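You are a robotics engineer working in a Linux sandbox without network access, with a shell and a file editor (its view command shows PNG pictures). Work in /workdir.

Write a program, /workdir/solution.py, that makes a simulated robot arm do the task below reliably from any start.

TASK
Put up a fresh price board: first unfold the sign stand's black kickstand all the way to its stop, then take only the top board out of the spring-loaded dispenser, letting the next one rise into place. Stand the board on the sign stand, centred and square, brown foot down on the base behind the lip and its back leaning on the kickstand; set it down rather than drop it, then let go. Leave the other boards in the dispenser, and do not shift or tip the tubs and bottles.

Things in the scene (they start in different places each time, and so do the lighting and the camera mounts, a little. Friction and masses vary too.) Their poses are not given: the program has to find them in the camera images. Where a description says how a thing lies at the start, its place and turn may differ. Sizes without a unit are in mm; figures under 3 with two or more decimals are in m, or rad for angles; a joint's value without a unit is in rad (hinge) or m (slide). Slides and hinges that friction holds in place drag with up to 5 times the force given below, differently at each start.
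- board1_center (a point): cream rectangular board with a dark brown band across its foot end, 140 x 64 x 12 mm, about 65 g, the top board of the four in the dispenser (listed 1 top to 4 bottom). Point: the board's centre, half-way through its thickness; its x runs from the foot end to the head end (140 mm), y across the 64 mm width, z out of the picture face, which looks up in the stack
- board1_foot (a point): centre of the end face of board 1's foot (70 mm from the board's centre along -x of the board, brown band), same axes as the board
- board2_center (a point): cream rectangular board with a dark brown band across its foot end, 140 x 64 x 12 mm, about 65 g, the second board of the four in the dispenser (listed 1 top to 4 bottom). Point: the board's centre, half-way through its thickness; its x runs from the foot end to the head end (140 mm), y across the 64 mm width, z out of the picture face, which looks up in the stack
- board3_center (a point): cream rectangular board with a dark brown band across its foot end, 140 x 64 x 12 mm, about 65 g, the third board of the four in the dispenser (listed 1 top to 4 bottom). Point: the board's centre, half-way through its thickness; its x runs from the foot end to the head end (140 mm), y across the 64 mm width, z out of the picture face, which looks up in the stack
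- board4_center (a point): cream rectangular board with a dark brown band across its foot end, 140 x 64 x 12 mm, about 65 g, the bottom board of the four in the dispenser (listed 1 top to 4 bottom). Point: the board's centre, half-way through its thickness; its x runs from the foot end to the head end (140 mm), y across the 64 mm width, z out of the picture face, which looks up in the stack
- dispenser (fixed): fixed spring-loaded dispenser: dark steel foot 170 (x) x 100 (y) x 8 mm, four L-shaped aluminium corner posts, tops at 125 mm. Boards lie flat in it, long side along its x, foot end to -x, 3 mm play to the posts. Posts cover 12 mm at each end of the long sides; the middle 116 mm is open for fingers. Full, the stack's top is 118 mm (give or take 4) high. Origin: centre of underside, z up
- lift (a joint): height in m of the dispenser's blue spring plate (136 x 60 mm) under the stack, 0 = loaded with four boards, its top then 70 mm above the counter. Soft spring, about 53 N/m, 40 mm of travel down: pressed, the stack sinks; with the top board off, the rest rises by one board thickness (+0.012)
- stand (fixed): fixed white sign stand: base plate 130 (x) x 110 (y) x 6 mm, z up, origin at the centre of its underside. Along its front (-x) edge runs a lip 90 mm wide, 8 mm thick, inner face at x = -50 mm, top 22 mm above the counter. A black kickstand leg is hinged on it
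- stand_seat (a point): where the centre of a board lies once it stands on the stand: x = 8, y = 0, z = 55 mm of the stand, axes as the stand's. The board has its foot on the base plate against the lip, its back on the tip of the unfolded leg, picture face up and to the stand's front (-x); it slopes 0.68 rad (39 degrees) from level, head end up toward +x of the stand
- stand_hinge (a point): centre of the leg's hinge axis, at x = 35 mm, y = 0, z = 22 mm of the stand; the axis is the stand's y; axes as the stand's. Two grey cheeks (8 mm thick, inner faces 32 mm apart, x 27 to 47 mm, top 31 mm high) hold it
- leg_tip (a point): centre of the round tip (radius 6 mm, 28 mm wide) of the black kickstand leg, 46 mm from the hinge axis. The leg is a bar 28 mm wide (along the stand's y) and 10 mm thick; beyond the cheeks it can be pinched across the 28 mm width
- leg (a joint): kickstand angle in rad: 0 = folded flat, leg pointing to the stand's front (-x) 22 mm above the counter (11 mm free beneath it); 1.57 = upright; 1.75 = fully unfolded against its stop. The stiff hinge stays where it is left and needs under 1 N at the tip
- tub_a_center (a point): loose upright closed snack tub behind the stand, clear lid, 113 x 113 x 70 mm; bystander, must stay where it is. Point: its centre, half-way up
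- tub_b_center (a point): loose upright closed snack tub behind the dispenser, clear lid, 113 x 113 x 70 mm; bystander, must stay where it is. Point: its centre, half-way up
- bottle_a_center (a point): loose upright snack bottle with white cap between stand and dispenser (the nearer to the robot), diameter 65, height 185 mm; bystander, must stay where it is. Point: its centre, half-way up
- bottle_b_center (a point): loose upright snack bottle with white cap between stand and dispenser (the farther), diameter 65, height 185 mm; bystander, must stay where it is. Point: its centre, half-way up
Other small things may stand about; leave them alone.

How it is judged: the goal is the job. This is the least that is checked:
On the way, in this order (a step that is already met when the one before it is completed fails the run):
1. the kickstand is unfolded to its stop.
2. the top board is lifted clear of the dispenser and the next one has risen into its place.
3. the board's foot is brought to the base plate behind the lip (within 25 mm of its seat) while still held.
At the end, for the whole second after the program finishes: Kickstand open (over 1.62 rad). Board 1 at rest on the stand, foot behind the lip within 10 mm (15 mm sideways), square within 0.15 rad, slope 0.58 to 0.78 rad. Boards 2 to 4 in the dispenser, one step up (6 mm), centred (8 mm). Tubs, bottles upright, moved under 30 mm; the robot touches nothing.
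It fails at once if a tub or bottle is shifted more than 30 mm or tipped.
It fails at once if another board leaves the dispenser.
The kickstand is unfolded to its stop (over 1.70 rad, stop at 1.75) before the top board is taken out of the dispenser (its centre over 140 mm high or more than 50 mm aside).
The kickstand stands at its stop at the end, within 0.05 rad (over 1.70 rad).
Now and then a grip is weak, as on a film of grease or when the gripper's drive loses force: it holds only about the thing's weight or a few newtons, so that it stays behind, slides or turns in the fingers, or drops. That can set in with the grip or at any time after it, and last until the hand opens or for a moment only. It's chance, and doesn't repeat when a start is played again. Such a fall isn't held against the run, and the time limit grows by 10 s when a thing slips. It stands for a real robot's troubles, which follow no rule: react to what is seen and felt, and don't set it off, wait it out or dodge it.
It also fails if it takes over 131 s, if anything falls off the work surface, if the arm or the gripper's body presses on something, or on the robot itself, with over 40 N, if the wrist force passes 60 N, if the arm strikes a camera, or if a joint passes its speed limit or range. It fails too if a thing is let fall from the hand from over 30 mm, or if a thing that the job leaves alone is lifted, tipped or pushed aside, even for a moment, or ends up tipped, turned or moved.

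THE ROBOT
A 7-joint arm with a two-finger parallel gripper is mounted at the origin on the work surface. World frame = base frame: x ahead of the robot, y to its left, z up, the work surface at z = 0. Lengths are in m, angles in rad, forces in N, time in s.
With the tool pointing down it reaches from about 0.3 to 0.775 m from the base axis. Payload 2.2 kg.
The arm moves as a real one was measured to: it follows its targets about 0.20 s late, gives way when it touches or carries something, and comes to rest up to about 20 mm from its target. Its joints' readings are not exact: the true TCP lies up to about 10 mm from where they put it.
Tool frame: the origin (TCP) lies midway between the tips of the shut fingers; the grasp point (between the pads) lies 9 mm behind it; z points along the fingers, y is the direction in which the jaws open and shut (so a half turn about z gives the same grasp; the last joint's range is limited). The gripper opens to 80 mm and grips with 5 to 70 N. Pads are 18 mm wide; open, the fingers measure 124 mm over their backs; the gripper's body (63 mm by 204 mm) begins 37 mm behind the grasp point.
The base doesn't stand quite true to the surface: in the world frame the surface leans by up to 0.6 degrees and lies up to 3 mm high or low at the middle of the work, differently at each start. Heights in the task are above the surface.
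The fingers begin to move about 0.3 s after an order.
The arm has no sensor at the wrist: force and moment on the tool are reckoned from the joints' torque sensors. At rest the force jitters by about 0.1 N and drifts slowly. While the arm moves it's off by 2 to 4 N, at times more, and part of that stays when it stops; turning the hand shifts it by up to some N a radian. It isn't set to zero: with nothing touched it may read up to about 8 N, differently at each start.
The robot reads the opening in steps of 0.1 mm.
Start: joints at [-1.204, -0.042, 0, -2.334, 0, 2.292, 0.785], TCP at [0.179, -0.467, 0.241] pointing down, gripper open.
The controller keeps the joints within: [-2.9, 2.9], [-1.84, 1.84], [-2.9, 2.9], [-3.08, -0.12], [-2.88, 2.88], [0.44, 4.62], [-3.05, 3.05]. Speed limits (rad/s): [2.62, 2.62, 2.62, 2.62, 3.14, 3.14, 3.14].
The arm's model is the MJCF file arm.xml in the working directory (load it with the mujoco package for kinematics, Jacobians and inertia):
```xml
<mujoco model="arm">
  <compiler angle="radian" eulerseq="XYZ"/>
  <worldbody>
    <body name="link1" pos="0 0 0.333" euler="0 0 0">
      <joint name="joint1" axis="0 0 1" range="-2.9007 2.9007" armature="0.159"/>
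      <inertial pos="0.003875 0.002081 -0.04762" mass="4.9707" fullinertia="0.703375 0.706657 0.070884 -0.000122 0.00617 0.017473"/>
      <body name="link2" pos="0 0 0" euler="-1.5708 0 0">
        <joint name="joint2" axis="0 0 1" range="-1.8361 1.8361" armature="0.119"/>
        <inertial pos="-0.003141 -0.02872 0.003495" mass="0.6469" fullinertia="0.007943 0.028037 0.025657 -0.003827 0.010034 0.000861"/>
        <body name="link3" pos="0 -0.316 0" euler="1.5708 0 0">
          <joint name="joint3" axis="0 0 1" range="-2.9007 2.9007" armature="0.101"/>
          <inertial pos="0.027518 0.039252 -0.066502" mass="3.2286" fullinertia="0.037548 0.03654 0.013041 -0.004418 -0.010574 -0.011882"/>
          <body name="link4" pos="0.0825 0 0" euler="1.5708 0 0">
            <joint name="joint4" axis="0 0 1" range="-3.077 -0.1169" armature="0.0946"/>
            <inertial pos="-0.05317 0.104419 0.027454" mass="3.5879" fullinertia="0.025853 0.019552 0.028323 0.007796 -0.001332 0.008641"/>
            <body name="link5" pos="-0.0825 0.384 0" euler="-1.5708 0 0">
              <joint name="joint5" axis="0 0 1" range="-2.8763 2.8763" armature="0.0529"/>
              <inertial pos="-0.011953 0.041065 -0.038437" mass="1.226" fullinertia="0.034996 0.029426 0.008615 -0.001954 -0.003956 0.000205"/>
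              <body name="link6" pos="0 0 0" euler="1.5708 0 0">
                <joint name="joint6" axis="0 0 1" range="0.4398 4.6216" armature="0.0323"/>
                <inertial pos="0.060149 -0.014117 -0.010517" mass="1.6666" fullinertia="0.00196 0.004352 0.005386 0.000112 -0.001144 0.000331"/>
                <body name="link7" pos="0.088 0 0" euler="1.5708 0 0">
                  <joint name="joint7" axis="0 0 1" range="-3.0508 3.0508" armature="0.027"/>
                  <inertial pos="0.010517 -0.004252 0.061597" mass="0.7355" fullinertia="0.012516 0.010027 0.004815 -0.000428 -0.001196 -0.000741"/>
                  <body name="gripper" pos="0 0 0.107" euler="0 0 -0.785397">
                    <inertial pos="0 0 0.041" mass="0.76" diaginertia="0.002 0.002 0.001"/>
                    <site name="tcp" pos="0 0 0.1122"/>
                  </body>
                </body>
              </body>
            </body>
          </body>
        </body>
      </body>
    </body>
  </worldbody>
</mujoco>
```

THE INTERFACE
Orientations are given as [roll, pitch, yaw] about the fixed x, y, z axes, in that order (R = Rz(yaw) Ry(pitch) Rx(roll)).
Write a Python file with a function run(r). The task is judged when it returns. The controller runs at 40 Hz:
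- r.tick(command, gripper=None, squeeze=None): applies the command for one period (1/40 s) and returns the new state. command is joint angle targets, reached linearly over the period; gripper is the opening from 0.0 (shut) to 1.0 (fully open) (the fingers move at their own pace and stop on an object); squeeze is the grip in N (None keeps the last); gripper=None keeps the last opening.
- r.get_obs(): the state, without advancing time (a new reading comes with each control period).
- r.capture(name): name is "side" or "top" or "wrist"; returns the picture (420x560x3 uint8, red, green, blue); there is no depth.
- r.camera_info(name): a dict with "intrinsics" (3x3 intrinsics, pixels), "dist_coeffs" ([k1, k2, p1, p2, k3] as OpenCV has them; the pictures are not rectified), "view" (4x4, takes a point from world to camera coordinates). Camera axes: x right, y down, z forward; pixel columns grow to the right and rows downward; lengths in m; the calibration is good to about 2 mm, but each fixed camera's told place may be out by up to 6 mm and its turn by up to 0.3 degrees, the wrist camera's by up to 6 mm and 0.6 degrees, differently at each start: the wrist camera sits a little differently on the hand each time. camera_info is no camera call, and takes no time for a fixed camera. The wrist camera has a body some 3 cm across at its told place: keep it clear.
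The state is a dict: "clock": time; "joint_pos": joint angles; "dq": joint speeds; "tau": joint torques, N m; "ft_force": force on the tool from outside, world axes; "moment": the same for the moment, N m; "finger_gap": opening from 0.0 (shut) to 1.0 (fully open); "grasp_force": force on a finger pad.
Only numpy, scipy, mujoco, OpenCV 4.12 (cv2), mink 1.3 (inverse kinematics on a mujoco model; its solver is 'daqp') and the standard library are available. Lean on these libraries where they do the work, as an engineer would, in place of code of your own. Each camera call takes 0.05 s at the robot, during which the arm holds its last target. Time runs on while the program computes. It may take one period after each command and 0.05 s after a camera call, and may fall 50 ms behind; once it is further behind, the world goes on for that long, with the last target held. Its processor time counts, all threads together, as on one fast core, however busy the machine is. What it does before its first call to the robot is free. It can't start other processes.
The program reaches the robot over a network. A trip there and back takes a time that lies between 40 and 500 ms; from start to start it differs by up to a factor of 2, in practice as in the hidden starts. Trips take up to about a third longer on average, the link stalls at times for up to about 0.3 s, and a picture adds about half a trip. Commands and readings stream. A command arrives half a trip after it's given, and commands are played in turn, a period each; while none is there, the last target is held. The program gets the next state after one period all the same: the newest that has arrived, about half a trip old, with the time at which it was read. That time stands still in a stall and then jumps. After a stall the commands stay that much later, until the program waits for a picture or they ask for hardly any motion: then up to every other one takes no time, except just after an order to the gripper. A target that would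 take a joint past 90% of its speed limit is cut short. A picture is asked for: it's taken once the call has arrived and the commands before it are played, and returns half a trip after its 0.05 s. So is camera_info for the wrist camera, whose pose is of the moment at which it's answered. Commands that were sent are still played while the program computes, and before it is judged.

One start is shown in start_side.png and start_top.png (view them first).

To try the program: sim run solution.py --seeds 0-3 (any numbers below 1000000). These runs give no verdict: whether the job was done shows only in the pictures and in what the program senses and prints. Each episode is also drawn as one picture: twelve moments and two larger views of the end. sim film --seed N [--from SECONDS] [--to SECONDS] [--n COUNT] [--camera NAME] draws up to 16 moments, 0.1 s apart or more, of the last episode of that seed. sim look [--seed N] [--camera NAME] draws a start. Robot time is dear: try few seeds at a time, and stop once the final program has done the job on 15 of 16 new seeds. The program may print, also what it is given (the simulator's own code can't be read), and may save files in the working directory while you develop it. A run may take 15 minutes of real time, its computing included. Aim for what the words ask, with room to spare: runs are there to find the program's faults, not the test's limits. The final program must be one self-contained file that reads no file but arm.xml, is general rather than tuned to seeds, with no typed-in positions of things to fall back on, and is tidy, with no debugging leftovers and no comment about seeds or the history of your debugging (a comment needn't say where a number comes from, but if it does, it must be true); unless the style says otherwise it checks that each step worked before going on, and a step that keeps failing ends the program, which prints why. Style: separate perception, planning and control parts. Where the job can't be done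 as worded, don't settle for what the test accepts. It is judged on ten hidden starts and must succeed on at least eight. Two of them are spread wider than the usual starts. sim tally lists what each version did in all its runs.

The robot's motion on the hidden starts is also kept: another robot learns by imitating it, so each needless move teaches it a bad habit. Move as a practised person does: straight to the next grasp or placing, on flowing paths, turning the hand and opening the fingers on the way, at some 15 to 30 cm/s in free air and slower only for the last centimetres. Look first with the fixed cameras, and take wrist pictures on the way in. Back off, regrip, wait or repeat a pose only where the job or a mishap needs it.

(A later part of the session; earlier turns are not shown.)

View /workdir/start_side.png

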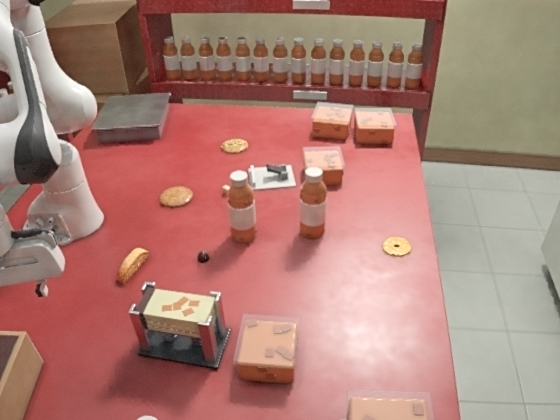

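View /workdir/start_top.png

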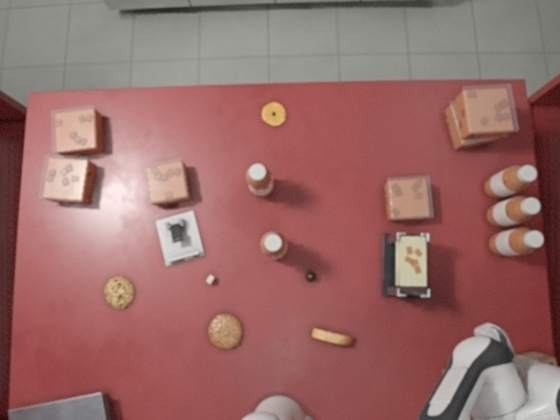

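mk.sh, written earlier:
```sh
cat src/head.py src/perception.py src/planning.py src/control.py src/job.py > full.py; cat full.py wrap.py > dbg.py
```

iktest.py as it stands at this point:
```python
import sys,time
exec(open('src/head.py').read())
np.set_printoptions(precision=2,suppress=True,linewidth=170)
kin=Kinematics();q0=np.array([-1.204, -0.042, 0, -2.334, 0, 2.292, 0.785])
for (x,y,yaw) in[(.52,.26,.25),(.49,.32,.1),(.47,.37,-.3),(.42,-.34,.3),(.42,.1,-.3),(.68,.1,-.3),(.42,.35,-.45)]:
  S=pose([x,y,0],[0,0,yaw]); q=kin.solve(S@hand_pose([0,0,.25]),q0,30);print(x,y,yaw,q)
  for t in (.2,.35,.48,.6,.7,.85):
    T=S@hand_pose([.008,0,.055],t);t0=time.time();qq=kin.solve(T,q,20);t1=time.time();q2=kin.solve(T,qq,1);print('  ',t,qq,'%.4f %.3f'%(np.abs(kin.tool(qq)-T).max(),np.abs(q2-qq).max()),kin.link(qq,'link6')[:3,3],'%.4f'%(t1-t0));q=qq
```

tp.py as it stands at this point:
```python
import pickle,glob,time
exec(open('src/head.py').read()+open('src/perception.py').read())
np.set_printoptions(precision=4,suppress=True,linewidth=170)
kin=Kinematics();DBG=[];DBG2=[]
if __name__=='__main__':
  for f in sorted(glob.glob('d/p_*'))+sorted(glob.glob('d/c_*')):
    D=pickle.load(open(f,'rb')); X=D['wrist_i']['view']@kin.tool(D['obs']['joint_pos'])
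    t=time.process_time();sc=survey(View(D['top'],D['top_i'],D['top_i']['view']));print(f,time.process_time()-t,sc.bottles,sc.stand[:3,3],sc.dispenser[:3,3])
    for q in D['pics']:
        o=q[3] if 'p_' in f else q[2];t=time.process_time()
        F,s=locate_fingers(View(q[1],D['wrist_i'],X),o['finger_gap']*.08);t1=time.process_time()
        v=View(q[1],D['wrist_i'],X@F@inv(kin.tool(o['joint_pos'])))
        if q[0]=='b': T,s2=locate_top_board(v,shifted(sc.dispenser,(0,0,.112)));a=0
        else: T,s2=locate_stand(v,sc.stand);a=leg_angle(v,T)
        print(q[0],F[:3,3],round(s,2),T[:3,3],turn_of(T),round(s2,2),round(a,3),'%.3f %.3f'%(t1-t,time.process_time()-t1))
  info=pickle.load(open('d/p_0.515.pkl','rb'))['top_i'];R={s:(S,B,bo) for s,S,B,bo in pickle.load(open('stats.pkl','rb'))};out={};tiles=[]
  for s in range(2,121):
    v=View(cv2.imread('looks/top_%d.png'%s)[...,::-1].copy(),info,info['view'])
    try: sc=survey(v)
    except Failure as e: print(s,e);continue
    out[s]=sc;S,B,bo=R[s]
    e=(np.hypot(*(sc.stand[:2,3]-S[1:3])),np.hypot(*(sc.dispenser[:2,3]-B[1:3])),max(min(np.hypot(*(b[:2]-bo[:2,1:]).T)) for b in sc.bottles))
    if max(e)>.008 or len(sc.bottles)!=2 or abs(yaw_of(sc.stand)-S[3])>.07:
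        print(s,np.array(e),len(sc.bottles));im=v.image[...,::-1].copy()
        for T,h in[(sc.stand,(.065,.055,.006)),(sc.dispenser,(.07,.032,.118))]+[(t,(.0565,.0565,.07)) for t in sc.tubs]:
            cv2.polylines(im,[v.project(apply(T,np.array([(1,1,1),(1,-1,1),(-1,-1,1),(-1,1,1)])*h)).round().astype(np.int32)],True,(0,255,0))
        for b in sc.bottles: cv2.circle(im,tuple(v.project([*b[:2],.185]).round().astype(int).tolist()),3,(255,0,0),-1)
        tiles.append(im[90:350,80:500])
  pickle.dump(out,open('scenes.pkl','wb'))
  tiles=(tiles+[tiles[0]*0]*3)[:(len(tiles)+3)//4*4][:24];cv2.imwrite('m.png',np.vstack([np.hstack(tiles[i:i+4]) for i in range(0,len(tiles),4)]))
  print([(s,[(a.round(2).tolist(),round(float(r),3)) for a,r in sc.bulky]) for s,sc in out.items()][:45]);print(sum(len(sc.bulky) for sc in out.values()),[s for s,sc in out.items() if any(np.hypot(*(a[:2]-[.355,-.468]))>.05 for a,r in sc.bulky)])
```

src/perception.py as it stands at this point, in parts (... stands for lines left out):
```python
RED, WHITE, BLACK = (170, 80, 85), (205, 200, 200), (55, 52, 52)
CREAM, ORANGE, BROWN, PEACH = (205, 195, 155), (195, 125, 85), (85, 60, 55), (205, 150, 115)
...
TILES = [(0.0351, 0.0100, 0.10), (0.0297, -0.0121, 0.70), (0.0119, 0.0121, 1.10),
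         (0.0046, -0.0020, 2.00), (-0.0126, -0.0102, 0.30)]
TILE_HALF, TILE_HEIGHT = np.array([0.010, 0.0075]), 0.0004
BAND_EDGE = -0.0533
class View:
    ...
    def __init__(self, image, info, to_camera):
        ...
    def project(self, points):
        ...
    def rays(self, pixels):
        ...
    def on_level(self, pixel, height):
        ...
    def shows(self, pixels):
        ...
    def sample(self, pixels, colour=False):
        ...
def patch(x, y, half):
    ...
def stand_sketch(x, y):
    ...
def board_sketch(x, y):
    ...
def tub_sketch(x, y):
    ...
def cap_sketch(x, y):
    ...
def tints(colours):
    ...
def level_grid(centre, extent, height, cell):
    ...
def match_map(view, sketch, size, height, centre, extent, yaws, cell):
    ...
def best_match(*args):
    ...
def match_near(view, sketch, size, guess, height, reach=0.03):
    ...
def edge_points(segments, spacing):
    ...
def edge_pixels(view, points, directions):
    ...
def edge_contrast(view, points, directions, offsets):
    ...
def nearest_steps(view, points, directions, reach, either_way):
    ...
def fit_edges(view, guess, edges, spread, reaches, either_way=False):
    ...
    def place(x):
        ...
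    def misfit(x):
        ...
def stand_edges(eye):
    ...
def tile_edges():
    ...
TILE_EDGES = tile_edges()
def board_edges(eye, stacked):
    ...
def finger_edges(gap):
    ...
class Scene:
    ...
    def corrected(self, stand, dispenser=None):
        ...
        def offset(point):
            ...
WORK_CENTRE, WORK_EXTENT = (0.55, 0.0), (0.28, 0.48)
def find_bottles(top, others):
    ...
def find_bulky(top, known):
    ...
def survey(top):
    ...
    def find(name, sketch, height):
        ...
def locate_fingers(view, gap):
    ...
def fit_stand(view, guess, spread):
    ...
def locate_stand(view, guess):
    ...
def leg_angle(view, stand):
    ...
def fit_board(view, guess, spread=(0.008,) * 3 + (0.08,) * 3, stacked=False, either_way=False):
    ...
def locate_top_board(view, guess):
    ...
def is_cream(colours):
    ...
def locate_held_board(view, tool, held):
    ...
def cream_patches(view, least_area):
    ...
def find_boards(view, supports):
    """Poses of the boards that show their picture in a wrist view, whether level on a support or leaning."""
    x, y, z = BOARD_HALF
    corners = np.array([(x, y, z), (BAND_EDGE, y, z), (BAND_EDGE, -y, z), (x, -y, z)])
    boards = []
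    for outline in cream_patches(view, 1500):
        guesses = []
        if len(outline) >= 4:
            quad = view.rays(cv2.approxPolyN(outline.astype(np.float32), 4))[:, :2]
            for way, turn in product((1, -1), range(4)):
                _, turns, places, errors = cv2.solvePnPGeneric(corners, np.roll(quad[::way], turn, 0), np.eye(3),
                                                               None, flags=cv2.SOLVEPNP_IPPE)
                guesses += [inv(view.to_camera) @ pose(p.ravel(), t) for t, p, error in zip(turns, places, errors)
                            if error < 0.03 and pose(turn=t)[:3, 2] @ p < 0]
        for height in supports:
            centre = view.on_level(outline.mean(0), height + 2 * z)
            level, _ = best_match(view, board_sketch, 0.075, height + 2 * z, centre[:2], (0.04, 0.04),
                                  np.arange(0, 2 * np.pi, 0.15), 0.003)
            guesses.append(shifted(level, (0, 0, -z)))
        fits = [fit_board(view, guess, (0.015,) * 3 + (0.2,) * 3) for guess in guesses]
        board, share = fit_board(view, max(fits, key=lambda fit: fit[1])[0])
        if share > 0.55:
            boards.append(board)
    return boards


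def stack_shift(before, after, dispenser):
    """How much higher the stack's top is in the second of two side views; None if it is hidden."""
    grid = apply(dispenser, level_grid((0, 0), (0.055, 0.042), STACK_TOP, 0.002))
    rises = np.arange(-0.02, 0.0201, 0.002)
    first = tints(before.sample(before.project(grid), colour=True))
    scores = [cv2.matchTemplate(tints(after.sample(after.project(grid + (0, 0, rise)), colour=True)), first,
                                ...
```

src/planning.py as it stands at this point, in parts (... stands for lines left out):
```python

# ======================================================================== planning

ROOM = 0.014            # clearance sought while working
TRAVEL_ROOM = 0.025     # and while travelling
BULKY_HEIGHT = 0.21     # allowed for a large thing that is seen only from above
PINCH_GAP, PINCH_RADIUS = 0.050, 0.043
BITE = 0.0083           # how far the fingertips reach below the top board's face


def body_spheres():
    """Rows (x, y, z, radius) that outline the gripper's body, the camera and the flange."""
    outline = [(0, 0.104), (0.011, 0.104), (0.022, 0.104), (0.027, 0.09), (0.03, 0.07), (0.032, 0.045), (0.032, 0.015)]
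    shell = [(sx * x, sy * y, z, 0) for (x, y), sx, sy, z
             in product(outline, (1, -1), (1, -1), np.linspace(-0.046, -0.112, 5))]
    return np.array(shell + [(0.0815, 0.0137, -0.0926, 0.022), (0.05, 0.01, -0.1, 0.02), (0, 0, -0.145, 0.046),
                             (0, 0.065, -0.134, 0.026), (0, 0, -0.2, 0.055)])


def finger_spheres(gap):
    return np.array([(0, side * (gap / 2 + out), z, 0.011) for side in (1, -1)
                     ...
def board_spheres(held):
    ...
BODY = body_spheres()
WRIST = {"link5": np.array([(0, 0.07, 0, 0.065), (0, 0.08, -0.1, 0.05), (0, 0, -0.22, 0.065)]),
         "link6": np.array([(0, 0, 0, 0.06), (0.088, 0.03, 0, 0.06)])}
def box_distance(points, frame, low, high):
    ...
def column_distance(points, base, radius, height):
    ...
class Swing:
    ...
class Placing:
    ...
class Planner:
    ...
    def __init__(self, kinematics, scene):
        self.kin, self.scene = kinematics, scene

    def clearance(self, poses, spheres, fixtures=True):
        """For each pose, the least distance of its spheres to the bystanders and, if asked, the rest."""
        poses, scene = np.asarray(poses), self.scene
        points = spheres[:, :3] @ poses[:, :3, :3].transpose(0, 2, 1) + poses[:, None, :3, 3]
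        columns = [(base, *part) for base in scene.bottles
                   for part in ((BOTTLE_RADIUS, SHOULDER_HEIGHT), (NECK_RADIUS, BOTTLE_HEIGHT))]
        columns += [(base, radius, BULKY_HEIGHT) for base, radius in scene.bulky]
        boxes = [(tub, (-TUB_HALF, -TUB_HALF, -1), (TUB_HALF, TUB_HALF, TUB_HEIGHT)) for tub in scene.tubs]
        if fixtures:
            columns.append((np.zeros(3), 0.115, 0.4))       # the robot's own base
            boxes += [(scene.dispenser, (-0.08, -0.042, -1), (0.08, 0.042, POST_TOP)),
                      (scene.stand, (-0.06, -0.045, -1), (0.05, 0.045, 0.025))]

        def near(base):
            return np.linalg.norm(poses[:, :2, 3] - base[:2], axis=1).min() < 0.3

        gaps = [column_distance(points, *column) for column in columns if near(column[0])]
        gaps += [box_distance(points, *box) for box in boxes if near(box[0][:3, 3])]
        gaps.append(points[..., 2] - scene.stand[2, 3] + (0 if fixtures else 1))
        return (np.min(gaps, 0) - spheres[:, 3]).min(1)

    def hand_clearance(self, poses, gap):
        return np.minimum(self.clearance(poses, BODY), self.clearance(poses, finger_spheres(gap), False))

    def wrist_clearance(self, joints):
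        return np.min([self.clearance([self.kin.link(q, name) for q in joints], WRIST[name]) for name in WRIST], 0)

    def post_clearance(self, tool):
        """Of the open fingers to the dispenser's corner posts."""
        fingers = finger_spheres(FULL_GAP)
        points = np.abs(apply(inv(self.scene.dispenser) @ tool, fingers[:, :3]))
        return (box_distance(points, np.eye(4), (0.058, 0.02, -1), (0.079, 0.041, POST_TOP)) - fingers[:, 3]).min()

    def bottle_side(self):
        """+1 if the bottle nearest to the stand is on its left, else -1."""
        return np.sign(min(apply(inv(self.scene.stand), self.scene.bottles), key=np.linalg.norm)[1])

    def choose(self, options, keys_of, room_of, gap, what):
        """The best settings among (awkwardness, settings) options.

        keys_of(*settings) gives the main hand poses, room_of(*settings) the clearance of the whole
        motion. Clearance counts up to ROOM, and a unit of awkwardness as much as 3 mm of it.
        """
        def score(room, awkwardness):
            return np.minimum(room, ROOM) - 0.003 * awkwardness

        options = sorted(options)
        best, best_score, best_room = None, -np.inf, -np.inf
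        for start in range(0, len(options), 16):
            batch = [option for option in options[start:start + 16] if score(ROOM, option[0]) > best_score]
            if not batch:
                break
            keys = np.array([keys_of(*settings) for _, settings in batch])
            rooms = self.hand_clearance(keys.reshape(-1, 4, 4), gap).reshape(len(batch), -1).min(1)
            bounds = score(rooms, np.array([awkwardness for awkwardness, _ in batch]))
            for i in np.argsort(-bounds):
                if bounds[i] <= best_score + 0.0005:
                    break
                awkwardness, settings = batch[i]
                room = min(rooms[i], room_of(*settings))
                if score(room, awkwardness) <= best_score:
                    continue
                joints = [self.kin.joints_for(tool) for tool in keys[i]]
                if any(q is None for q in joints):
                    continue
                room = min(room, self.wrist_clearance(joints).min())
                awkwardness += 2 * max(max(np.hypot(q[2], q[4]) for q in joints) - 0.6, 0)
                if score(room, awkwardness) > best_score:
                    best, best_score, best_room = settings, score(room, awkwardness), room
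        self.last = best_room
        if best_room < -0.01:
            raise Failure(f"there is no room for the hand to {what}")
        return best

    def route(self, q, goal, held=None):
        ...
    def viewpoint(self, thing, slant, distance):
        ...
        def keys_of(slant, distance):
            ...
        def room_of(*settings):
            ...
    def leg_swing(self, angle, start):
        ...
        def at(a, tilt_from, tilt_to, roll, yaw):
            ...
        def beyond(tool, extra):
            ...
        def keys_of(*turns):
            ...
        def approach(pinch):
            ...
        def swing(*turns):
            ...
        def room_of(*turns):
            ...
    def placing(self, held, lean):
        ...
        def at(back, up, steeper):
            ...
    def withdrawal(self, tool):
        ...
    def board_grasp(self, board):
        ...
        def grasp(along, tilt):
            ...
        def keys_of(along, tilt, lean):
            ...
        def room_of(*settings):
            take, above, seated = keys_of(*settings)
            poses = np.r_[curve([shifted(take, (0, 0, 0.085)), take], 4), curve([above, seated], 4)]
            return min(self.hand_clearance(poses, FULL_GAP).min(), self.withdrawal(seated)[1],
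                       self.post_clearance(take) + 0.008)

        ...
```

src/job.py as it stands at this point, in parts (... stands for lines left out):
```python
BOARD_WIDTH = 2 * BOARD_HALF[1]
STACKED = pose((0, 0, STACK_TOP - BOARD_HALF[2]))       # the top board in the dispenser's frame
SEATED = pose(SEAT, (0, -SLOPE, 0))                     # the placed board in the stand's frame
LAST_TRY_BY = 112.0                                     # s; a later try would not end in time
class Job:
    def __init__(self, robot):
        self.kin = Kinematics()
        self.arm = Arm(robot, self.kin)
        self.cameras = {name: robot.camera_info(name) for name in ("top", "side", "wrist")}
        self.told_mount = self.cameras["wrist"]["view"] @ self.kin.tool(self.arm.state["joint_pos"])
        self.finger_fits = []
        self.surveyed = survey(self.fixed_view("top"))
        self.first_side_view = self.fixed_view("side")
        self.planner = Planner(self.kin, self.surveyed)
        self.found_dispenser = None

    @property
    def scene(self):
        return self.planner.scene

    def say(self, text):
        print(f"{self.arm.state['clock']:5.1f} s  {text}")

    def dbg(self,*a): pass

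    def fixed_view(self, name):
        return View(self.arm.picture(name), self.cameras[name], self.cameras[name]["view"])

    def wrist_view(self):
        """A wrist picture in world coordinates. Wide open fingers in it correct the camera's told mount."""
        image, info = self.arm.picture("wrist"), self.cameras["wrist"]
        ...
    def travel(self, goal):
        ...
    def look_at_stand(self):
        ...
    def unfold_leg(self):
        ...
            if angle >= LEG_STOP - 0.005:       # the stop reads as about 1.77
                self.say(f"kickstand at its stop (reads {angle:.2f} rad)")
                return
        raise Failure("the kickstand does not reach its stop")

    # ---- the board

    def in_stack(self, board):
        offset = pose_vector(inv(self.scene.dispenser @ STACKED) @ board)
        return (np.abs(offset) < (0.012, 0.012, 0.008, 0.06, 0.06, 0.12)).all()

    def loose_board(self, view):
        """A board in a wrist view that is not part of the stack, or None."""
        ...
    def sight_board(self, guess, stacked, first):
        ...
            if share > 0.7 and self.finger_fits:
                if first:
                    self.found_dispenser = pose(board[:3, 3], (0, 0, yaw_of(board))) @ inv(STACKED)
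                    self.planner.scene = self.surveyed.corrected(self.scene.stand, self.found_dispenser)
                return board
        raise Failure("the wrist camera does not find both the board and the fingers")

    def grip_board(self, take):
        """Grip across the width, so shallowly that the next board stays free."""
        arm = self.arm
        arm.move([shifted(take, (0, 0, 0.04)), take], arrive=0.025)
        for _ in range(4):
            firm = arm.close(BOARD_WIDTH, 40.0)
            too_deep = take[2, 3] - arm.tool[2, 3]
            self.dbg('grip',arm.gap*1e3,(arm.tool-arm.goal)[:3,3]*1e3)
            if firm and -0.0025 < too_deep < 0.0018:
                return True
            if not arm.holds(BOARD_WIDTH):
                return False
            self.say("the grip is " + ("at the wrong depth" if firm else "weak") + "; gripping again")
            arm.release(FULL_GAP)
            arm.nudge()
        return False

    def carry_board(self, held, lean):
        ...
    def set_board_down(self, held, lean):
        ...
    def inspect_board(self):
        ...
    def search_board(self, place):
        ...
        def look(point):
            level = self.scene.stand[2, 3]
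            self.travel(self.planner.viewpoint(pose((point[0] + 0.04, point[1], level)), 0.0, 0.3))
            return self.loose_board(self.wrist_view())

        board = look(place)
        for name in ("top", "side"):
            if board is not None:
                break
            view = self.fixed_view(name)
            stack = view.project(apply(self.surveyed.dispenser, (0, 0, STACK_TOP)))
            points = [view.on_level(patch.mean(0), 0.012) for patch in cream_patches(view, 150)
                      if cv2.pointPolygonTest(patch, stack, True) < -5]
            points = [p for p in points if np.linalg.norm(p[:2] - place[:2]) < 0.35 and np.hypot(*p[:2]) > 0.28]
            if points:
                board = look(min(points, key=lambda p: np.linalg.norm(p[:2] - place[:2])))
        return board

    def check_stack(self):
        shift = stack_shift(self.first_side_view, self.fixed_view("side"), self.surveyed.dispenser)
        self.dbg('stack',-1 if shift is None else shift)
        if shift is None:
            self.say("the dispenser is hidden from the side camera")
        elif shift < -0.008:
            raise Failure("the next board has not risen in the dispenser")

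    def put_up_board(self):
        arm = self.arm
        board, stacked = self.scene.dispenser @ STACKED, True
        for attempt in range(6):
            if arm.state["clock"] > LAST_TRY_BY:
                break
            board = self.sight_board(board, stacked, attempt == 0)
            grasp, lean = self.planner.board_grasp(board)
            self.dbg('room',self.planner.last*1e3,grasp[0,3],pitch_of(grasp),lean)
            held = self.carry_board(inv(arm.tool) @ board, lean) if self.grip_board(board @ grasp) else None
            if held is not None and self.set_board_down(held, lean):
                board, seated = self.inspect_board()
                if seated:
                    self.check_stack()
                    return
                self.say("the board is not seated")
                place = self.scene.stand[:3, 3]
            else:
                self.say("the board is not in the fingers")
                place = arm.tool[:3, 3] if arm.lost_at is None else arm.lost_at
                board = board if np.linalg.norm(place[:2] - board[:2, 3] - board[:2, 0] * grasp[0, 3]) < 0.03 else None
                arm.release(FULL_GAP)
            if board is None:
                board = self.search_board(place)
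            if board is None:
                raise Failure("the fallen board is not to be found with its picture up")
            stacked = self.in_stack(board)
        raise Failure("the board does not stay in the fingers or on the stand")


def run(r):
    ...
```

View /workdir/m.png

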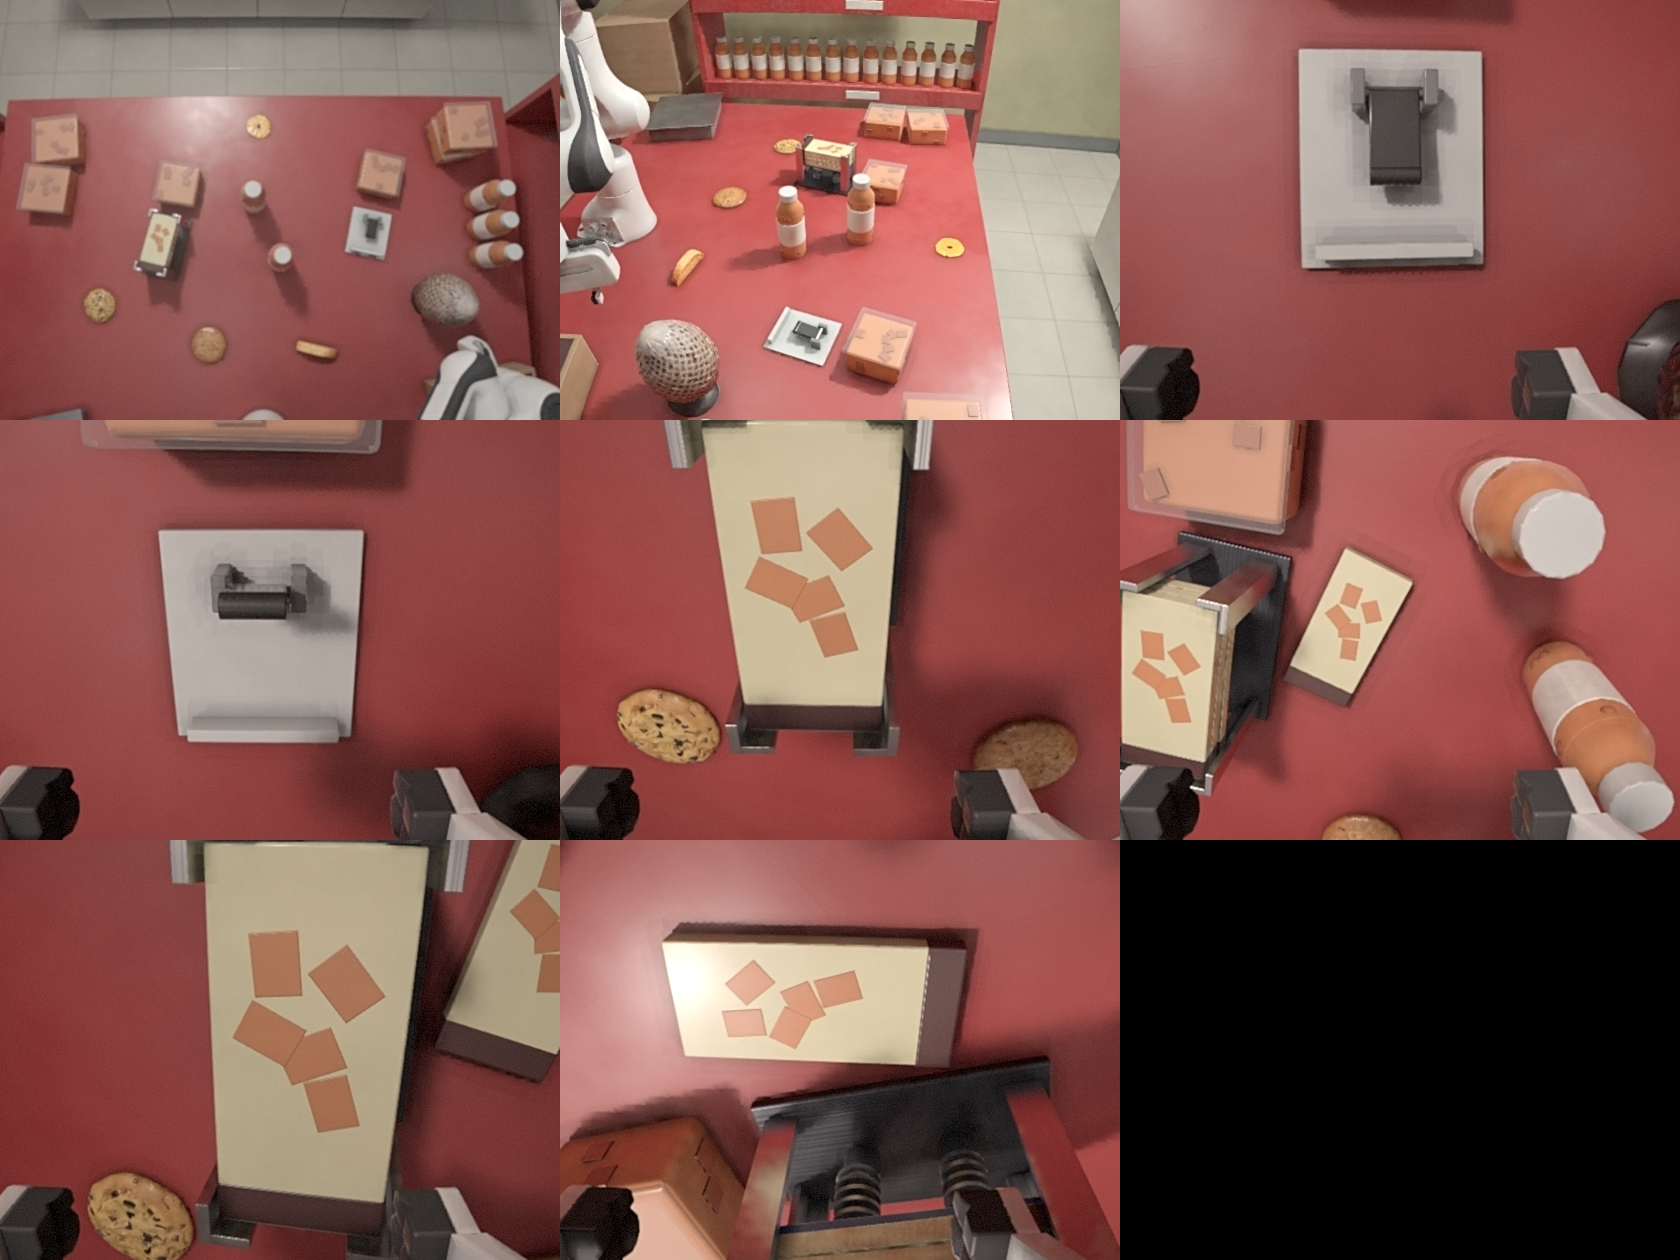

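```bash
cd /workdir; export OMP_NUM_THREADS=1 OPENBLAS_NUM_THREADS=1; cat > tfb.py <<'E'
import pickle,sys,time
exec(open('src/head.py').read()+open('src/perception.py').read())
np.set_printoptions(precision=3,suppress=True,linewidth=170)
kin=Kinematics();OFF=np.array([0, 0.004, 0.007, -0.011, 0.010, 0.013, 0])
for f in sys.argv[1:]:
    D=pickle.load(open(f,'rb'));print(f)
    corr=pose(*np.split(np.median(D['fits'],0),2));S=D['scene']['dispenser']@pose((0,0,.112))
    for i,(n,im,o,k) in enumerate(D['pics']):
        if n!='wrist' or i<4 or o['finger_gap']<.9: continue
        v=View(im,D['cams']['wrist'],D['mount']@corr@inv(kin.tool(o['joint_pos']+OFF)))
        t=time.process_time()
        B=find_boards(v,D['stand'][2,3]+np.array([0,.07,.125]))
        print(i,'%.2f'%(time.process_time()-t))
        for b in B:
            pts=apply(b,TILE_EDGES[0]);e=board_edges(apply(inv(b),v.eye),False)[0]
            print('   ',pose_vector(inv(S)@b),b[2,3].round(3),fit_board(v,b)[1].round(2),v.shows(v.project(apply(b,e))).mean().round(2))
E
python tfb.py d/r_540_-300.pkl d/r_602_-260.pkl d/r_518_268.pkl d/r_538_-283.pkl
```

```text
d/r_540_-300.pkl
4 0.36
    [-0.    -0.    -0.    -0.004  0.002 -0.   ] 0.112 0.99 0.91
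5 0.93
    [-0.017  0.013 -0.025  0.145  0.075  0.025] 0.087 0.72 0.82
    [ 0.03  -0.111 -0.104 -0.01  -0.022 -0.237] 0.008 0.99 1.0
6 0.75
    [ 0.018 -0.116 -0.06  -0.02  -0.07  -1.798] 0.052 0.7 0.25
    [-0.001  0.001  0.001 -0.001 -0.001  0.002] 0.113 0.95 0.95
7 0.40
    [ 0.028 -0.108 -0.107  0.005  0.009 -0.235] 0.005 1.0 1.0
d/r_602_-260.pkl
4 0.38
    [-0.     0.    -0.    -0.001 -0.001  0.001] 0.112 0.89 1.0
5 0.45
    [ 0.128 -0.27  -0.1   -0.063 -0.039 -0.274] 0.011 0.96 1.0
6 0.36
    [ 0.125 -0.27  -0.101 -0.064 -0.03  -0.272] 0.011 0.98 1.0
7 0.37
    [ 0.131 -0.241 -0.108  0.025  0.009 -0.185] 0.004 0.9 1.0
9 0.40
    [ 0.117 -0.348 -0.056  0.085 -0.675  0.248] 0.055 0.81 0.88
d/r_518_268.pkl
4 0.32
    [ 0.    -0.     0.     0.002 -0.006  0.   ] 0.111 0.97 0.91
5 0.36
    [ 0.029  0.371 -0.107  0.023 -0.017  0.319] 0.005 0.91 1.0
6 0.38
    [ 0.026  0.371 -0.106  0.008 -0.004  0.32 ] 0.005 0.93 1.0
8 0.40
    [ 0.022  0.524 -0.059  0.039 -0.679  0.077] 0.052 0.86 1.0
d/r_538_-283.pkl
4 0.36
    [ 0.    -0.     0.     0.008 -0.006  0.   ] 0.112 0.89 1.0
5 0.51
    [ 0.202 -0.372 -0.106 -0.002 -0.028 -0.321] 0.006 0.92 1.0
6 0.34
    [ 0.2   -0.369 -0.108  0.016 -0.007 -0.322] 0.004 0.99 1.0
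8 0.36
    [ 0.256 -0.504 -0.061  0.005 -0.681 -0.016] 0.051 0.85 1.0
```

```bash
cd /workdir; cp -r src src_old; python - <<'E'
import re
def sub(f,a,b):
    s=open(f).read(); assert s.count(a)==1,(f,a,s.count(a)); open(f,'w').write(s.replace(a,b))
P='src/perception.py'
sub(P,'''        board, share = fit_board(view, max(fits, key=lambda fit: fit[1])[0])
        if share > 0.55:
            boards.append(board)
    return boards
''','''        board, share = fit_board(view, max(fits, key=lambda fit: fit[1])[0])
        if share > 0.7 and view.shows(view.project(apply(board, TILE_EDGES[0]))).mean() > 0.8:
            boards.append((board, share))
    return [board for board, _ in sorted(boards, key=lambda fit: -fit[1])]


def stray_cream(view, dispenser, least_area):
    """Points on the counter where a view shows cream that is not the stack."""
    stack = view.project(apply(dispenser, (0, 0, STACK_TOP)))
    return [view.on_level(patch.mean(0), 0.012) for patch in cream_patches(view, least_area)
            if cv2.pointPolygonTest(patch, stack, True) < -5]
''')
sub(P,'"""Poses of the boards that show their picture in a wrist view, whether level on a support or leaning."""','"""Poses of the boards whose picture is in a wrist view, level on a support or leaning; surest first."""')
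L='src/planning.py'
sub(L,'''        self.kin, self.scene = kinematics, scene
''','''        self.kin, self.scene = kinematics, scene
        self.leg_up = False
''')
sub(L,'''                      (scene.stand, (-0.06, -0.045, -1), (0.05, 0.045, 0.025))]
''','''                      (scene.stand, (-0.06, -0.045, -1), (0.05, 0.045, 0.025))]
            boxes += [(scene.stand, *RAISED_LEG)] if self.leg_up else []
''')
s=open(L).read()
a=s.index('    def post_clearance');b=s.index('    def bottle_side')
s=s[:a]+'''    def finger_clearance(self, tool):
        """Of the open fingers to the parts of the dispenser and the stand."""
        fingers, dispenser, stand = finger_spheres(FULL_GAP), self.scene.dispenser, self.scene.stand
        points = apply(tool, fingers[:, :3])
        quadrant = np.abs(apply(inv(dispenser), points))
        gaps = [box_distance(quadrant, np.eye(4), *part) for part in DISPENSER_PARTS]
        gaps += [box_distance(points, stand, *part) for part in STAND_PARTS]
        return (np.min(gaps, 0) - fingers[:, 3]).min()

'''+s[b:]
s=s.replace('self.post_clearance(take)','self.finger_clearance(take)').replace('        self.last = best_room\n','')
s=s.replace('''reach below the top board's face
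''','''reach below the top board's face

# Boxes by their corners: a post and the foot in one quadrant of the dispenser; plate, lip, cheeks and leg.
DISPENSER_PARTS = [((0.058, 0.02, -1), (0.079, 0.041, POST_TOP)), ((-1, -1, -1), (0.085, 0.05, 0.008))]
RAISED_LEG = ((0.03, -0.014, -1), (0.05, 0.014, 0.074))
STAND_PARTS = [((-0.065, -0.055, -1), (0.065, 0.055, 0.006)), ((-0.058, -0.045, -1), (-0.05, 0.045, 0.022)),
               ((0.027, -0.024, -1), (0.047, 0.024, 0.031)), RAISED_LEG]
''')
open(L,'w').write(s)
J='src/job.py'
s=open(J).read()
s=re.sub(r'\n *self\.dbg\(.*','',s).replace('    def dbg(self,*a): pass\n\n','').replace('        self.found_dispenser = None\n','')
s=s.replace('''rad)")
                return
''','''rad)")
                self.planner.leg_up = True
                return
''')
a=s.index('    def in_stack');b=s.index('    def grip_board')
s=s[:a]+'''    def in_dispenser(self, board):
        """Whether a board's centre lies between the posts and below their tops."""
        return (np.abs(apply(inv(self.scene.dispenser), board[:3, 3])) < (0.07, 0.04, POST_TOP - 0.004)).all()

    def loose_board(self, view):
        """A board in a wrist view that is not part of the stack, or None."""
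        supports = self.scene.stand[2, 3] + np.array([0, TUB_HEIGHT, POST_TOP])
        return next((board for board in find_boards(view, supports) if not self.in_dispenser(board)), None)

    def hover_over(self, board):
        grasp, _ = self.planner.board_grasp(board)
        goal = shifted(board @ grasp, (0, 0, 0.085))
        if (np.abs(pose_vector(inv(self.arm.goal) @ goal)) > [0.015] * 3 + [0.15] * 3).any():
            self.travel(goal)

    def sight_board(self, guess):
        """Go above a board and find it exactly."""
        self.hover_over(guess)
        locate = locate_top_board if self.in_dispenser(guess) else fit_board
        for _ in range(3):
            board, share = locate(self.wrist_view(), guess)
            if share > 0.7 and self.finger_fits:
                return board
        raise Failure("the wrist camera does not find both the board and the fingers")

'''+s[b:]
a=s.index('            view = self.fixed_view(name)\n');b=s.index('            if points:')
s=s[:a]+'''            points = [p for p in stray_cream(self.fixed_view(name), self.surveyed.dispenser, 150)
                      if np.linalg.norm(p[:2] - place[:2]) < 0.35 and np.hypot(*p[:2]) > 0.28]
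'''+s[b:]
s=s.replace('''    def check_stack(self):''','''    def find_lost_board(self, last_seen, take):
        """Rough pose of a board that has left the fingers after being gripped at the pose `take`."""
        arm = self.arm
        place = arm.tool[:3, 3] if arm.lost_at is None else arm.lost_at
        arm.release(FULL_GAP)
        if np.linalg.norm(place[:2] - take[:2, 3]) > 0.04:
            return self.search_board(place)
        self.hover_over(last_seen)
        view = self.wrist_view()
        board, was_stacked = self.loose_board(view), self.in_dispenser(last_seen)
        if board is None and (not was_stacked or stray_cream(view, self.scene.dispenser, 1500)):
            board = self.search_board(place)
        return last_seen if board is None and was_stacked else board

    def check_stack(self):''')
a=s.index('    def put_up_board');b=s.index('\n\ndef run')
s=s[:a]+'''    def put_up_board(self):
        arm = self.arm
        board = self.sight_board(self.scene.dispenser @ STACKED)
        dispenser = pose(board[:3, 3], (0, 0, yaw_of(board))) @ inv(STACKED)
        self.planner.scene = self.surveyed.corrected(self.scene.stand, dispenser)
        for tries_left in reversed(range(6)):
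            grasp, lean = self.planner.board_grasp(board)
            held = self.carry_board(inv(arm.tool) @ board, lean) if self.grip_board(board @ grasp) else None
            if held is not None and self.set_board_down(held, lean):
                board, seated = self.inspect_board()
                if seated:
                    self.check_stack()
                    return
                self.say("the board is not seated")
                if board is None:
                    board = self.search_board(self.scene.stand[:3, 3])
            else:
                self.say("the board is not in the fingers")
                board = self.find_lost_board(board, board @ grasp)
            if board is None:
                raise Failure("the fallen board is not to be found with its picture up")
            if not tries_left or arm.state["clock"] > LAST_TRY_BY:
                raise Failure("the board does not stay in the fingers or on the stand")
            board = self.sight_board(board)
'''+s[b:]
open(J,'w').write(s)
E
sh mk.sh; export OMP_NUM_THREADS=1 OPENBLAS_NUM_THREADS=1; python tfb.py d/r_540_-300.pkl d/r_602_-260.pkl; cat src/job.py; cat tplan.py
```

```text
d/r_540_-300.pkl
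4 0.37
    [-0.    -0.    -0.    -0.004  0.002 -0.   ] 0.112 0.99 0.91
5 0.93
    [ 0.03  -0.111 -0.104 -0.01  -0.022 -0.237] 0.008 0.99 1.0
    [-0.017  0.013 -0.025  0.145  0.075  0.025] 0.087 0.72 0.82
6 0.71
    [-0.001  0.001  0.001 -0.001 -0.001  0.002] 0.113 0.95 0.95
7 0.39
    [ 0.028 -0.108 -0.107  0.005  0.009 -0.235] 0.005 1.0 1.0
d/r_602_-260.pkl
4 0.35
    [-0.     0.    -0.    -0.001 -0.001  0.001] 0.112 0.89 1.0
5 0.41
    [ 0.128 -0.27  -0.1   -0.063 -0.039 -0.274] 0.011 0.96 1.0
6 0.35
    [ 0.125 -0.27  -0.101 -0.064 -0.03  -0.272] 0.011 0.98 1.0
7 0.34
    [ 0.131 -0.241 -0.108  0.025  0.009 -0.185] 0.004 0.9 1.0
9 0.38
    [ 0.117 -0.348 -0.056  0.085 -0.675  0.248] 0.055 0.81 0.88

# ======================================================================== the job

BOARD_WIDTH = 2 * BOARD_HALF[1]
STACKED = pose((0, 0, STACK_TOP - BOARD_HALF[2]))       # the top board in the dispenser's frame
SEATED = pose(SEAT, (0, -SLOPE, 0))                     # the placed board in the stand's frame
LAST_TRY_BY = 112.0                                     # s; a later try would not end in time


class Job:
    def __init__(self, robot):
        self.kin = Kinematics()
        self.arm = Arm(robot, self.kin)
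        self.cameras = {name: robot.camera_info(name) for name in ("top", "side", "wrist")}
        self.told_mount = self.cameras["wrist"]["view"] @ self.kin.tool(self.arm.state["joint_pos"])
        self.finger_fits = []
        self.surveyed = survey(self.fixed_view("top"))
        self.first_side_view = self.fixed_view("side")
        self.planner = Planner(self.kin, self.surveyed)

    @property
    def scene(self):
        return self.planner.scene

    def say(self, text):
        print(f"{self.arm.state['clock']:5.1f} s  {text}")

    def fixed_view(self, name):
        return View(self.arm.picture(name), self.cameras[name], self.cameras[name]["view"])

    def wrist_view(self):
        """A wrist picture in world coordinates. Wide open fingers in it correct the camera's told mount."""
        image, info = self.arm.picture("wrist"), self.cameras["wrist"]
        if self.arm.gap > FULL_GAP - 0.002 and len(self.finger_fits) < 3:
            fingers, share = locate_fingers(View(image, info, self.told_mount), self.arm.gap)
            if share > 0.75:
                self.finger_fits.append(pose_vector(fingers))
        correction = pose(*np.split(np.median(self.finger_fits, 0), 2)) if self.finger_fits else np.eye(4)
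        return View(image, info, self.told_mount @ correction @ inv(self.arm.tool))

    def travel(self, goal):
        self.arm.order(FULL_GAP)
        self.arm.play(self.planner.route(self.arm.q, goal))

    # ---- the kickstand

    def look_at_stand(self):
        """Update the stand's pose and return the leg's angle."""
        for _ in range(3):
            view = self.wrist_view()
            stand, share = locate_stand(view, self.scene.stand)
            if share > 0.6:
                self.planner.scene = self.surveyed.corrected(stand)
                return leg_angle(view, stand)
        raise Failure("the wrist camera does not find the stand")

    def unfold_leg(self):
        arm = self.arm
        self.travel(self.planner.viewpoint(self.scene.stand, 0.36, 0.185))     # from above, the angle is unclear
        angle = self.look_at_stand()
        for squeeze in (9.0, 12.0, 16.0, 12.0):
            self.say(f"kickstand at {angle:.2f} rad")
            swing = self.planner.leg_swing(min(angle, LEG_STOP), arm.goal)
            arm.order(PINCH_GAP)
            arm.move(swing.approach, exact=(False, True), arrive=0.05)
            if (arm.close(LEG_WIDTH, squeeze)
                    and arm.move(swing.arc, speed=0.09, arrive=0.04, free=False, holding=LEG_WIDTH)):
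                arm.release(FULL_GAP, swing.eased)
                arm.move(swing.retreat, exact=(True, False))
            else:
                self.say("no firm hold on the kickstand")
                arm.release(PINCH_GAP)
                arm.order(FULL_GAP)
                arm.move([shifted(arm.goal, (0, 0, 0.08)), swing.retreat[-1]], exact=(True, False))
            angle = self.look_at_stand()
            if angle >= LEG_STOP - 0.005:       # the stop reads as about 1.77
                self.say(f"kickstand at its stop (reads {angle:.2f} rad)")
                self.planner.leg_up = True
                return
        raise Failure("the kickstand does not reach its stop")

    # ---- the board

    def in_dispenser(self, board):
        """Whether a board's centre lies between the posts and below their tops."""
        return (np.abs(apply(inv(self.scene.dispenser), board[:3, 3])) < (0.07, 0.04, POST_TOP - 0.004)).all()

    def loose_board(self, view):
        """A board in a wrist view that is not part of the stack, or None."""
        supports = self.scene.stand[2, 3] + np.array([0, TUB_HEIGHT, POST_TOP])
        return next((board for board in find_boards(view, supports) if not self.in_dispenser(board)), None)

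    def hover_over(self, board):
        grasp, _ = self.planner.board_grasp(board)
        goal = shifted(board @ grasp, (0, 0, 0.085))
        if (np.abs(pose_vector(inv(self.arm.goal) @ goal)) > [0.015] * 3 + [0.15] * 3).any():
            self.travel(goal)

    def sight_board(self, guess):
        """Go above a board and find it exactly."""
        self.hover_over(guess)
        locate = locate_top_board if self.in_dispenser(guess) else fit_board
        for _ in range(3):
            board, share = locate(self.wrist_view(), guess)
            if share > 0.7 and self.finger_fits:
                return board
        raise Failure("the wrist camera does not find both the board and the fingers")

    def grip_board(self, take):
        """Grip across the width, so shallowly that the next board stays free."""
        arm = self.arm
        arm.move([shifted(take, (0, 0, 0.04)), take], arrive=0.025)
        for _ in range(4):
            firm = arm.close(BOARD_WIDTH, 40.0)
            too_deep = take[2, 3] - arm.tool[2, 3]
            if firm and -0.0025 < too_deep < 0.0018:
                return True
            if not arm.holds(BOARD_WIDTH):
                return False
            self.say("the grip is " + ("at the wrong depth" if firm else "weak") + "; gripping again")
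            arm.release(FULL_GAP)
            arm.nudge()
        return False

    def carry_board(self, held, lean):
        """Bring the board over the stand; returns how it then lies in the hand, or None if it is lost."""
        arm = self.arm
        path = self.planner.route(arm.q, self.planner.placing(held, lean).above, held)
        for _ in range(3):
            if not arm.play(path, leave=0.05, holding=BOARD_WIDTH):
                return None
            view = self.wrist_view()
            if not arm.holds(BOARD_WIDTH):
                return None
            expected, held = held, locate_held_board(view, arm.tool, held)
            change = pose_vector(inv(expected) @ held)
            if abs(change[4]) < 0.12 and abs(change[0]) < 0.01:
                break
            self.say("the board has shifted in the fingers; following it")
            path = self.kin.follow(arm.q, [self.planner.placing(held, lean).above])
        return held

    def set_board_down(self, held, lean):
        """Lower the foot until the plate holds the hand up, then let go. False if the board is lost first."""
        arm, put = self.arm, self.planner.placing(held, lean)
        corners = put.descent
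        for _ in range(4):
            if not arm.move(corners, speed=0.15, arrive=0.012, free=False, holding=BOARD_WIDTH):
                return False
            arm.rest()
            held_up = arm.tool[:3, 3] - arm.goal[:3, 3]
            if not arm.holds(BOARD_WIDTH):
                return False
            if held_up[2] > 0.0015:
                break
            corners = [shifted(arm.goal, (0, 0, -0.004))]
        arm.release(FULL_GAP, shifted(arm.goal, 0.6 * held_up))
        arm.move([self.planner.withdrawal(arm.goal)[0]], leave=0.08)
        return True

    def inspect_board(self):
        """The pose of the board just let go (None if not seen), and whether it stands as it should."""
        view, stand = self.wrist_view(), self.scene.stand
        board, share = fit_board(view, stand @ SEATED)
        if share < 0.6:
            board = self.loose_board(view)
            if board is None:
                return None, False
        seen, stand_share = fit_stand(view, stand, 0.003)
        placed = inv(seen if stand_share > 0.4 else stand) @ board
        foot = apply(placed, FOOT_EDGE) - apply(SEATED, FOOT_EDGE)
        self.say(f"board's foot {np.round(1000 * foot, 1)} mm from its seat, "
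                 f"slope {pitch_of(placed):.2f} rad, turned {yaw_of(placed):.2f} rad")
        return board, ((np.abs(foot) < (0.008, 0.01, 0.008)).all() and abs(yaw_of(placed)) < 0.1
                       and abs(pitch_of(placed) - SLOPE) < 0.07)

    def search_board(self, place):
        """Find a board that fell near a place: there, then wherever the fixed cameras show cream."""
        def look(point):
            level = self.scene.stand[2, 3]
            self.travel(self.planner.viewpoint(pose((point[0] + 0.04, point[1], level)), 0.0, 0.3))
            return self.loose_board(self.wrist_view())

        board = look(place)
        for name in ("top", "side"):
            if board is not None:
                break
            points = [p for p in stray_cream(self.fixed_view(name), self.surveyed.dispenser, 150)
                      if np.linalg.norm(p[:2] - place[:2]) < 0.35 and np.hypot(*p[:2]) > 0.28]
            if points:
                board = look(min(points, key=lambda p: np.linalg.norm(p[:2] - place[:2])))
        return board

    def find_lost_board(self, last_seen, take):
        """Rough pose of a board that has left the fingers after being gripped at the pose `take`."""
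        arm = self.arm
        place = arm.tool[:3, 3] if arm.lost_at is None else arm.lost_at
        arm.release(FULL_GAP)
        if np.linalg.norm(place[:2] - take[:2, 3]) > 0.04:
            return self.search_board(place)
        self.hover_over(last_seen)
        view = self.wrist_view()
        board, was_stacked = self.loose_board(view), self.in_dispenser(last_seen)
        if board is None and (not was_stacked or stray_cream(view, self.scene.dispenser, 1500)):
            board = self.search_board(place)
        return last_seen if board is None and was_stacked else board

    def check_stack(self):
        shift = stack_shift(self.first_side_view, self.fixed_view("side"), self.surveyed.dispenser)
        if shift is None:
            self.say("the dispenser is hidden from the side camera")
        elif shift < -0.008:
            raise Failure("the next board has not risen in the dispenser")

    def put_up_board(self):
        arm = self.arm
        board = self.sight_board(self.scene.dispenser @ STACKED)
        dispenser = pose(board[:3, 3], (0, 0, yaw_of(board))) @ inv(STACKED)
        self.planner.scene = self.surveyed.corrected(self.scene.stand, dispenser)
        for tries_left in reversed(range(6)):
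            grasp, lean = self.planner.board_grasp(board)
            held = self.carry_board(inv(arm.tool) @ board, lean) if self.grip_board(board @ grasp) else None
            if held is not None and self.set_board_down(held, lean):
                board, seated = self.inspect_board()
                if seated:
                    self.check_stack()
                    return
                self.say("the board is not seated")
                if board is None:
                    board = self.search_board(self.scene.stand[:3, 3])
            else:
                self.say("the board is not in the fingers")
                board = self.find_lost_board(board, board @ grasp)
            if board is None:
                raise Failure("the fallen board is not to be found with its picture up")
            if not tries_left or arm.state["clock"] > LAST_TRY_BY:
                raise Failure("the board does not stay in the fingers or on the stand")
            board = self.sight_board(board)


def run(r):
    try:
        job = Job(r)
        job.unfold_leg()
        job.put_up_board()
        job.say("done")
    except Failure as failure:
        print("Stopped:", failure)
import pickle,time,sys
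exec(''.join(open('src/%s.py'%n).read() for n in('head','perception','planning','control')))
np.set_printoptions(precision=2,suppress=True,linewidth=200)
kin=Kinematics();SC=pickle.load(open('scenes.pkl','rb'));q0=np.array([-1.204, -0.042, 0, -2.334, 0, 2.292, 0.785])
class R:
    def get_obs(s): return {'joint_pos':q0}
tot=[]
for s,sc in SC.items():
    P=Planner(kin,sc);arm=Arm(R(),kin);T=[0];jump=[0];worst={};ct=[];Q=[]
    def mv(name,c,speed=.28,leave=1,arrive=1,held=None):
        t=time.process_time();q,dq,ddq=arm.trajectory(c if isinstance(c,np.ndarray) else kin.follow(arm.q,c,{'app':(0,1),'ret':(1,0)}.get(name,(1,1))),speed,leave,arrive);ct.append(time.process_time()-t);arm.q=q[-1];T[0]+=len(q)/40;Q.append(q)
        po=[kin.tool(x) for x in q[::3]]
        w=[P.clearance(po,BODY).min(),min(P.clearance([kin.link(x,n) for x in q[::3]],WRIST[n]).min() for n in WRIST),P.clearance(po,finger_spheres(.05),False).min()]
        if held is not None:w.append(P.clearance(po,board_spheres(held),False).min())
        worst[name]=(min(w),np.argmin(w),max(p[2,3] for p in po),np.abs(ddq).max())
    try:
        t=time.process_time()
        mv('go',P.route(arm.q,P.viewpoint(sc.stand,.36,.185)));t1=time.process_time()
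        sw=P.leg_swing(.3,arm.goal);r1=P.last;t2=time.process_time()
        mv('app',sw.approach,arrive=.04);mv('arc',sw.arc,.08);mv('ret',sw.retreat)
        B=shifted(sc.dispenser,(0,0,.112));t3=time.process_time();g,lean=P.board_grasp(B);r2=P.last;t4=time.process_time()
        mv('go2',P.route(arm.q,shifted(B@g,(0,0,.085))));mv('dn',[B@g],arrive=.03)
        put=P.placing(inv(g),lean);t5=time.process_time();c=P.route(arm.q,put.above,inv(g));t6=time.process_time()
        mv('carry',c,held=inv(g),leave=.05);mv('put',put.descent,.15,arrive=.012);mv('ex',[P.withdrawal(arm.goal)[0]])
    except Failure as e: print(s,'FAIL',e,P.last,list(worst));continue
    e=lambda a:Rotation.from_matrix(inv(sc.stand)[:3,:3]@a[:3,:3]@np.diag([1,-1,-1])).as_euler('xyz')
    k=min(worst,key=lambda k:worst[k][0]);Q=np.vstack(Q);tot.append((T[0],worst['go'][2],worst['go2'][2],worst['carry'][2],max(w[3] for w in worst.values()),t1-t,t2-t1,t4-t3,t6-t5,max(ct),np.abs(Q[:,2]).max(),np.abs(Q[:,6]).max(),np.abs(np.diff(Q[:,2])).sum()))
    if worst[k][0]<.012 or tot[-1][4]>7.5 or jump[0]>.12: print(s,'leg %.0f'%(r1*1e3),e(sw.approach[-1]),e(sw.arc[-1])[1].round(2),'board %.0f'%(r2*1e3),(g[0,3]*1e3).round(),pitch_of(g).round(2),lean,k,'%.0f'%(worst[k][0]*1e3),worst[k][1],round(tot[-1][4],1),'dev %.0f'%(jump[0]/30*1e3),T[0])
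print(np.percentile(tot,[0,50,90,100],axis=0))
```

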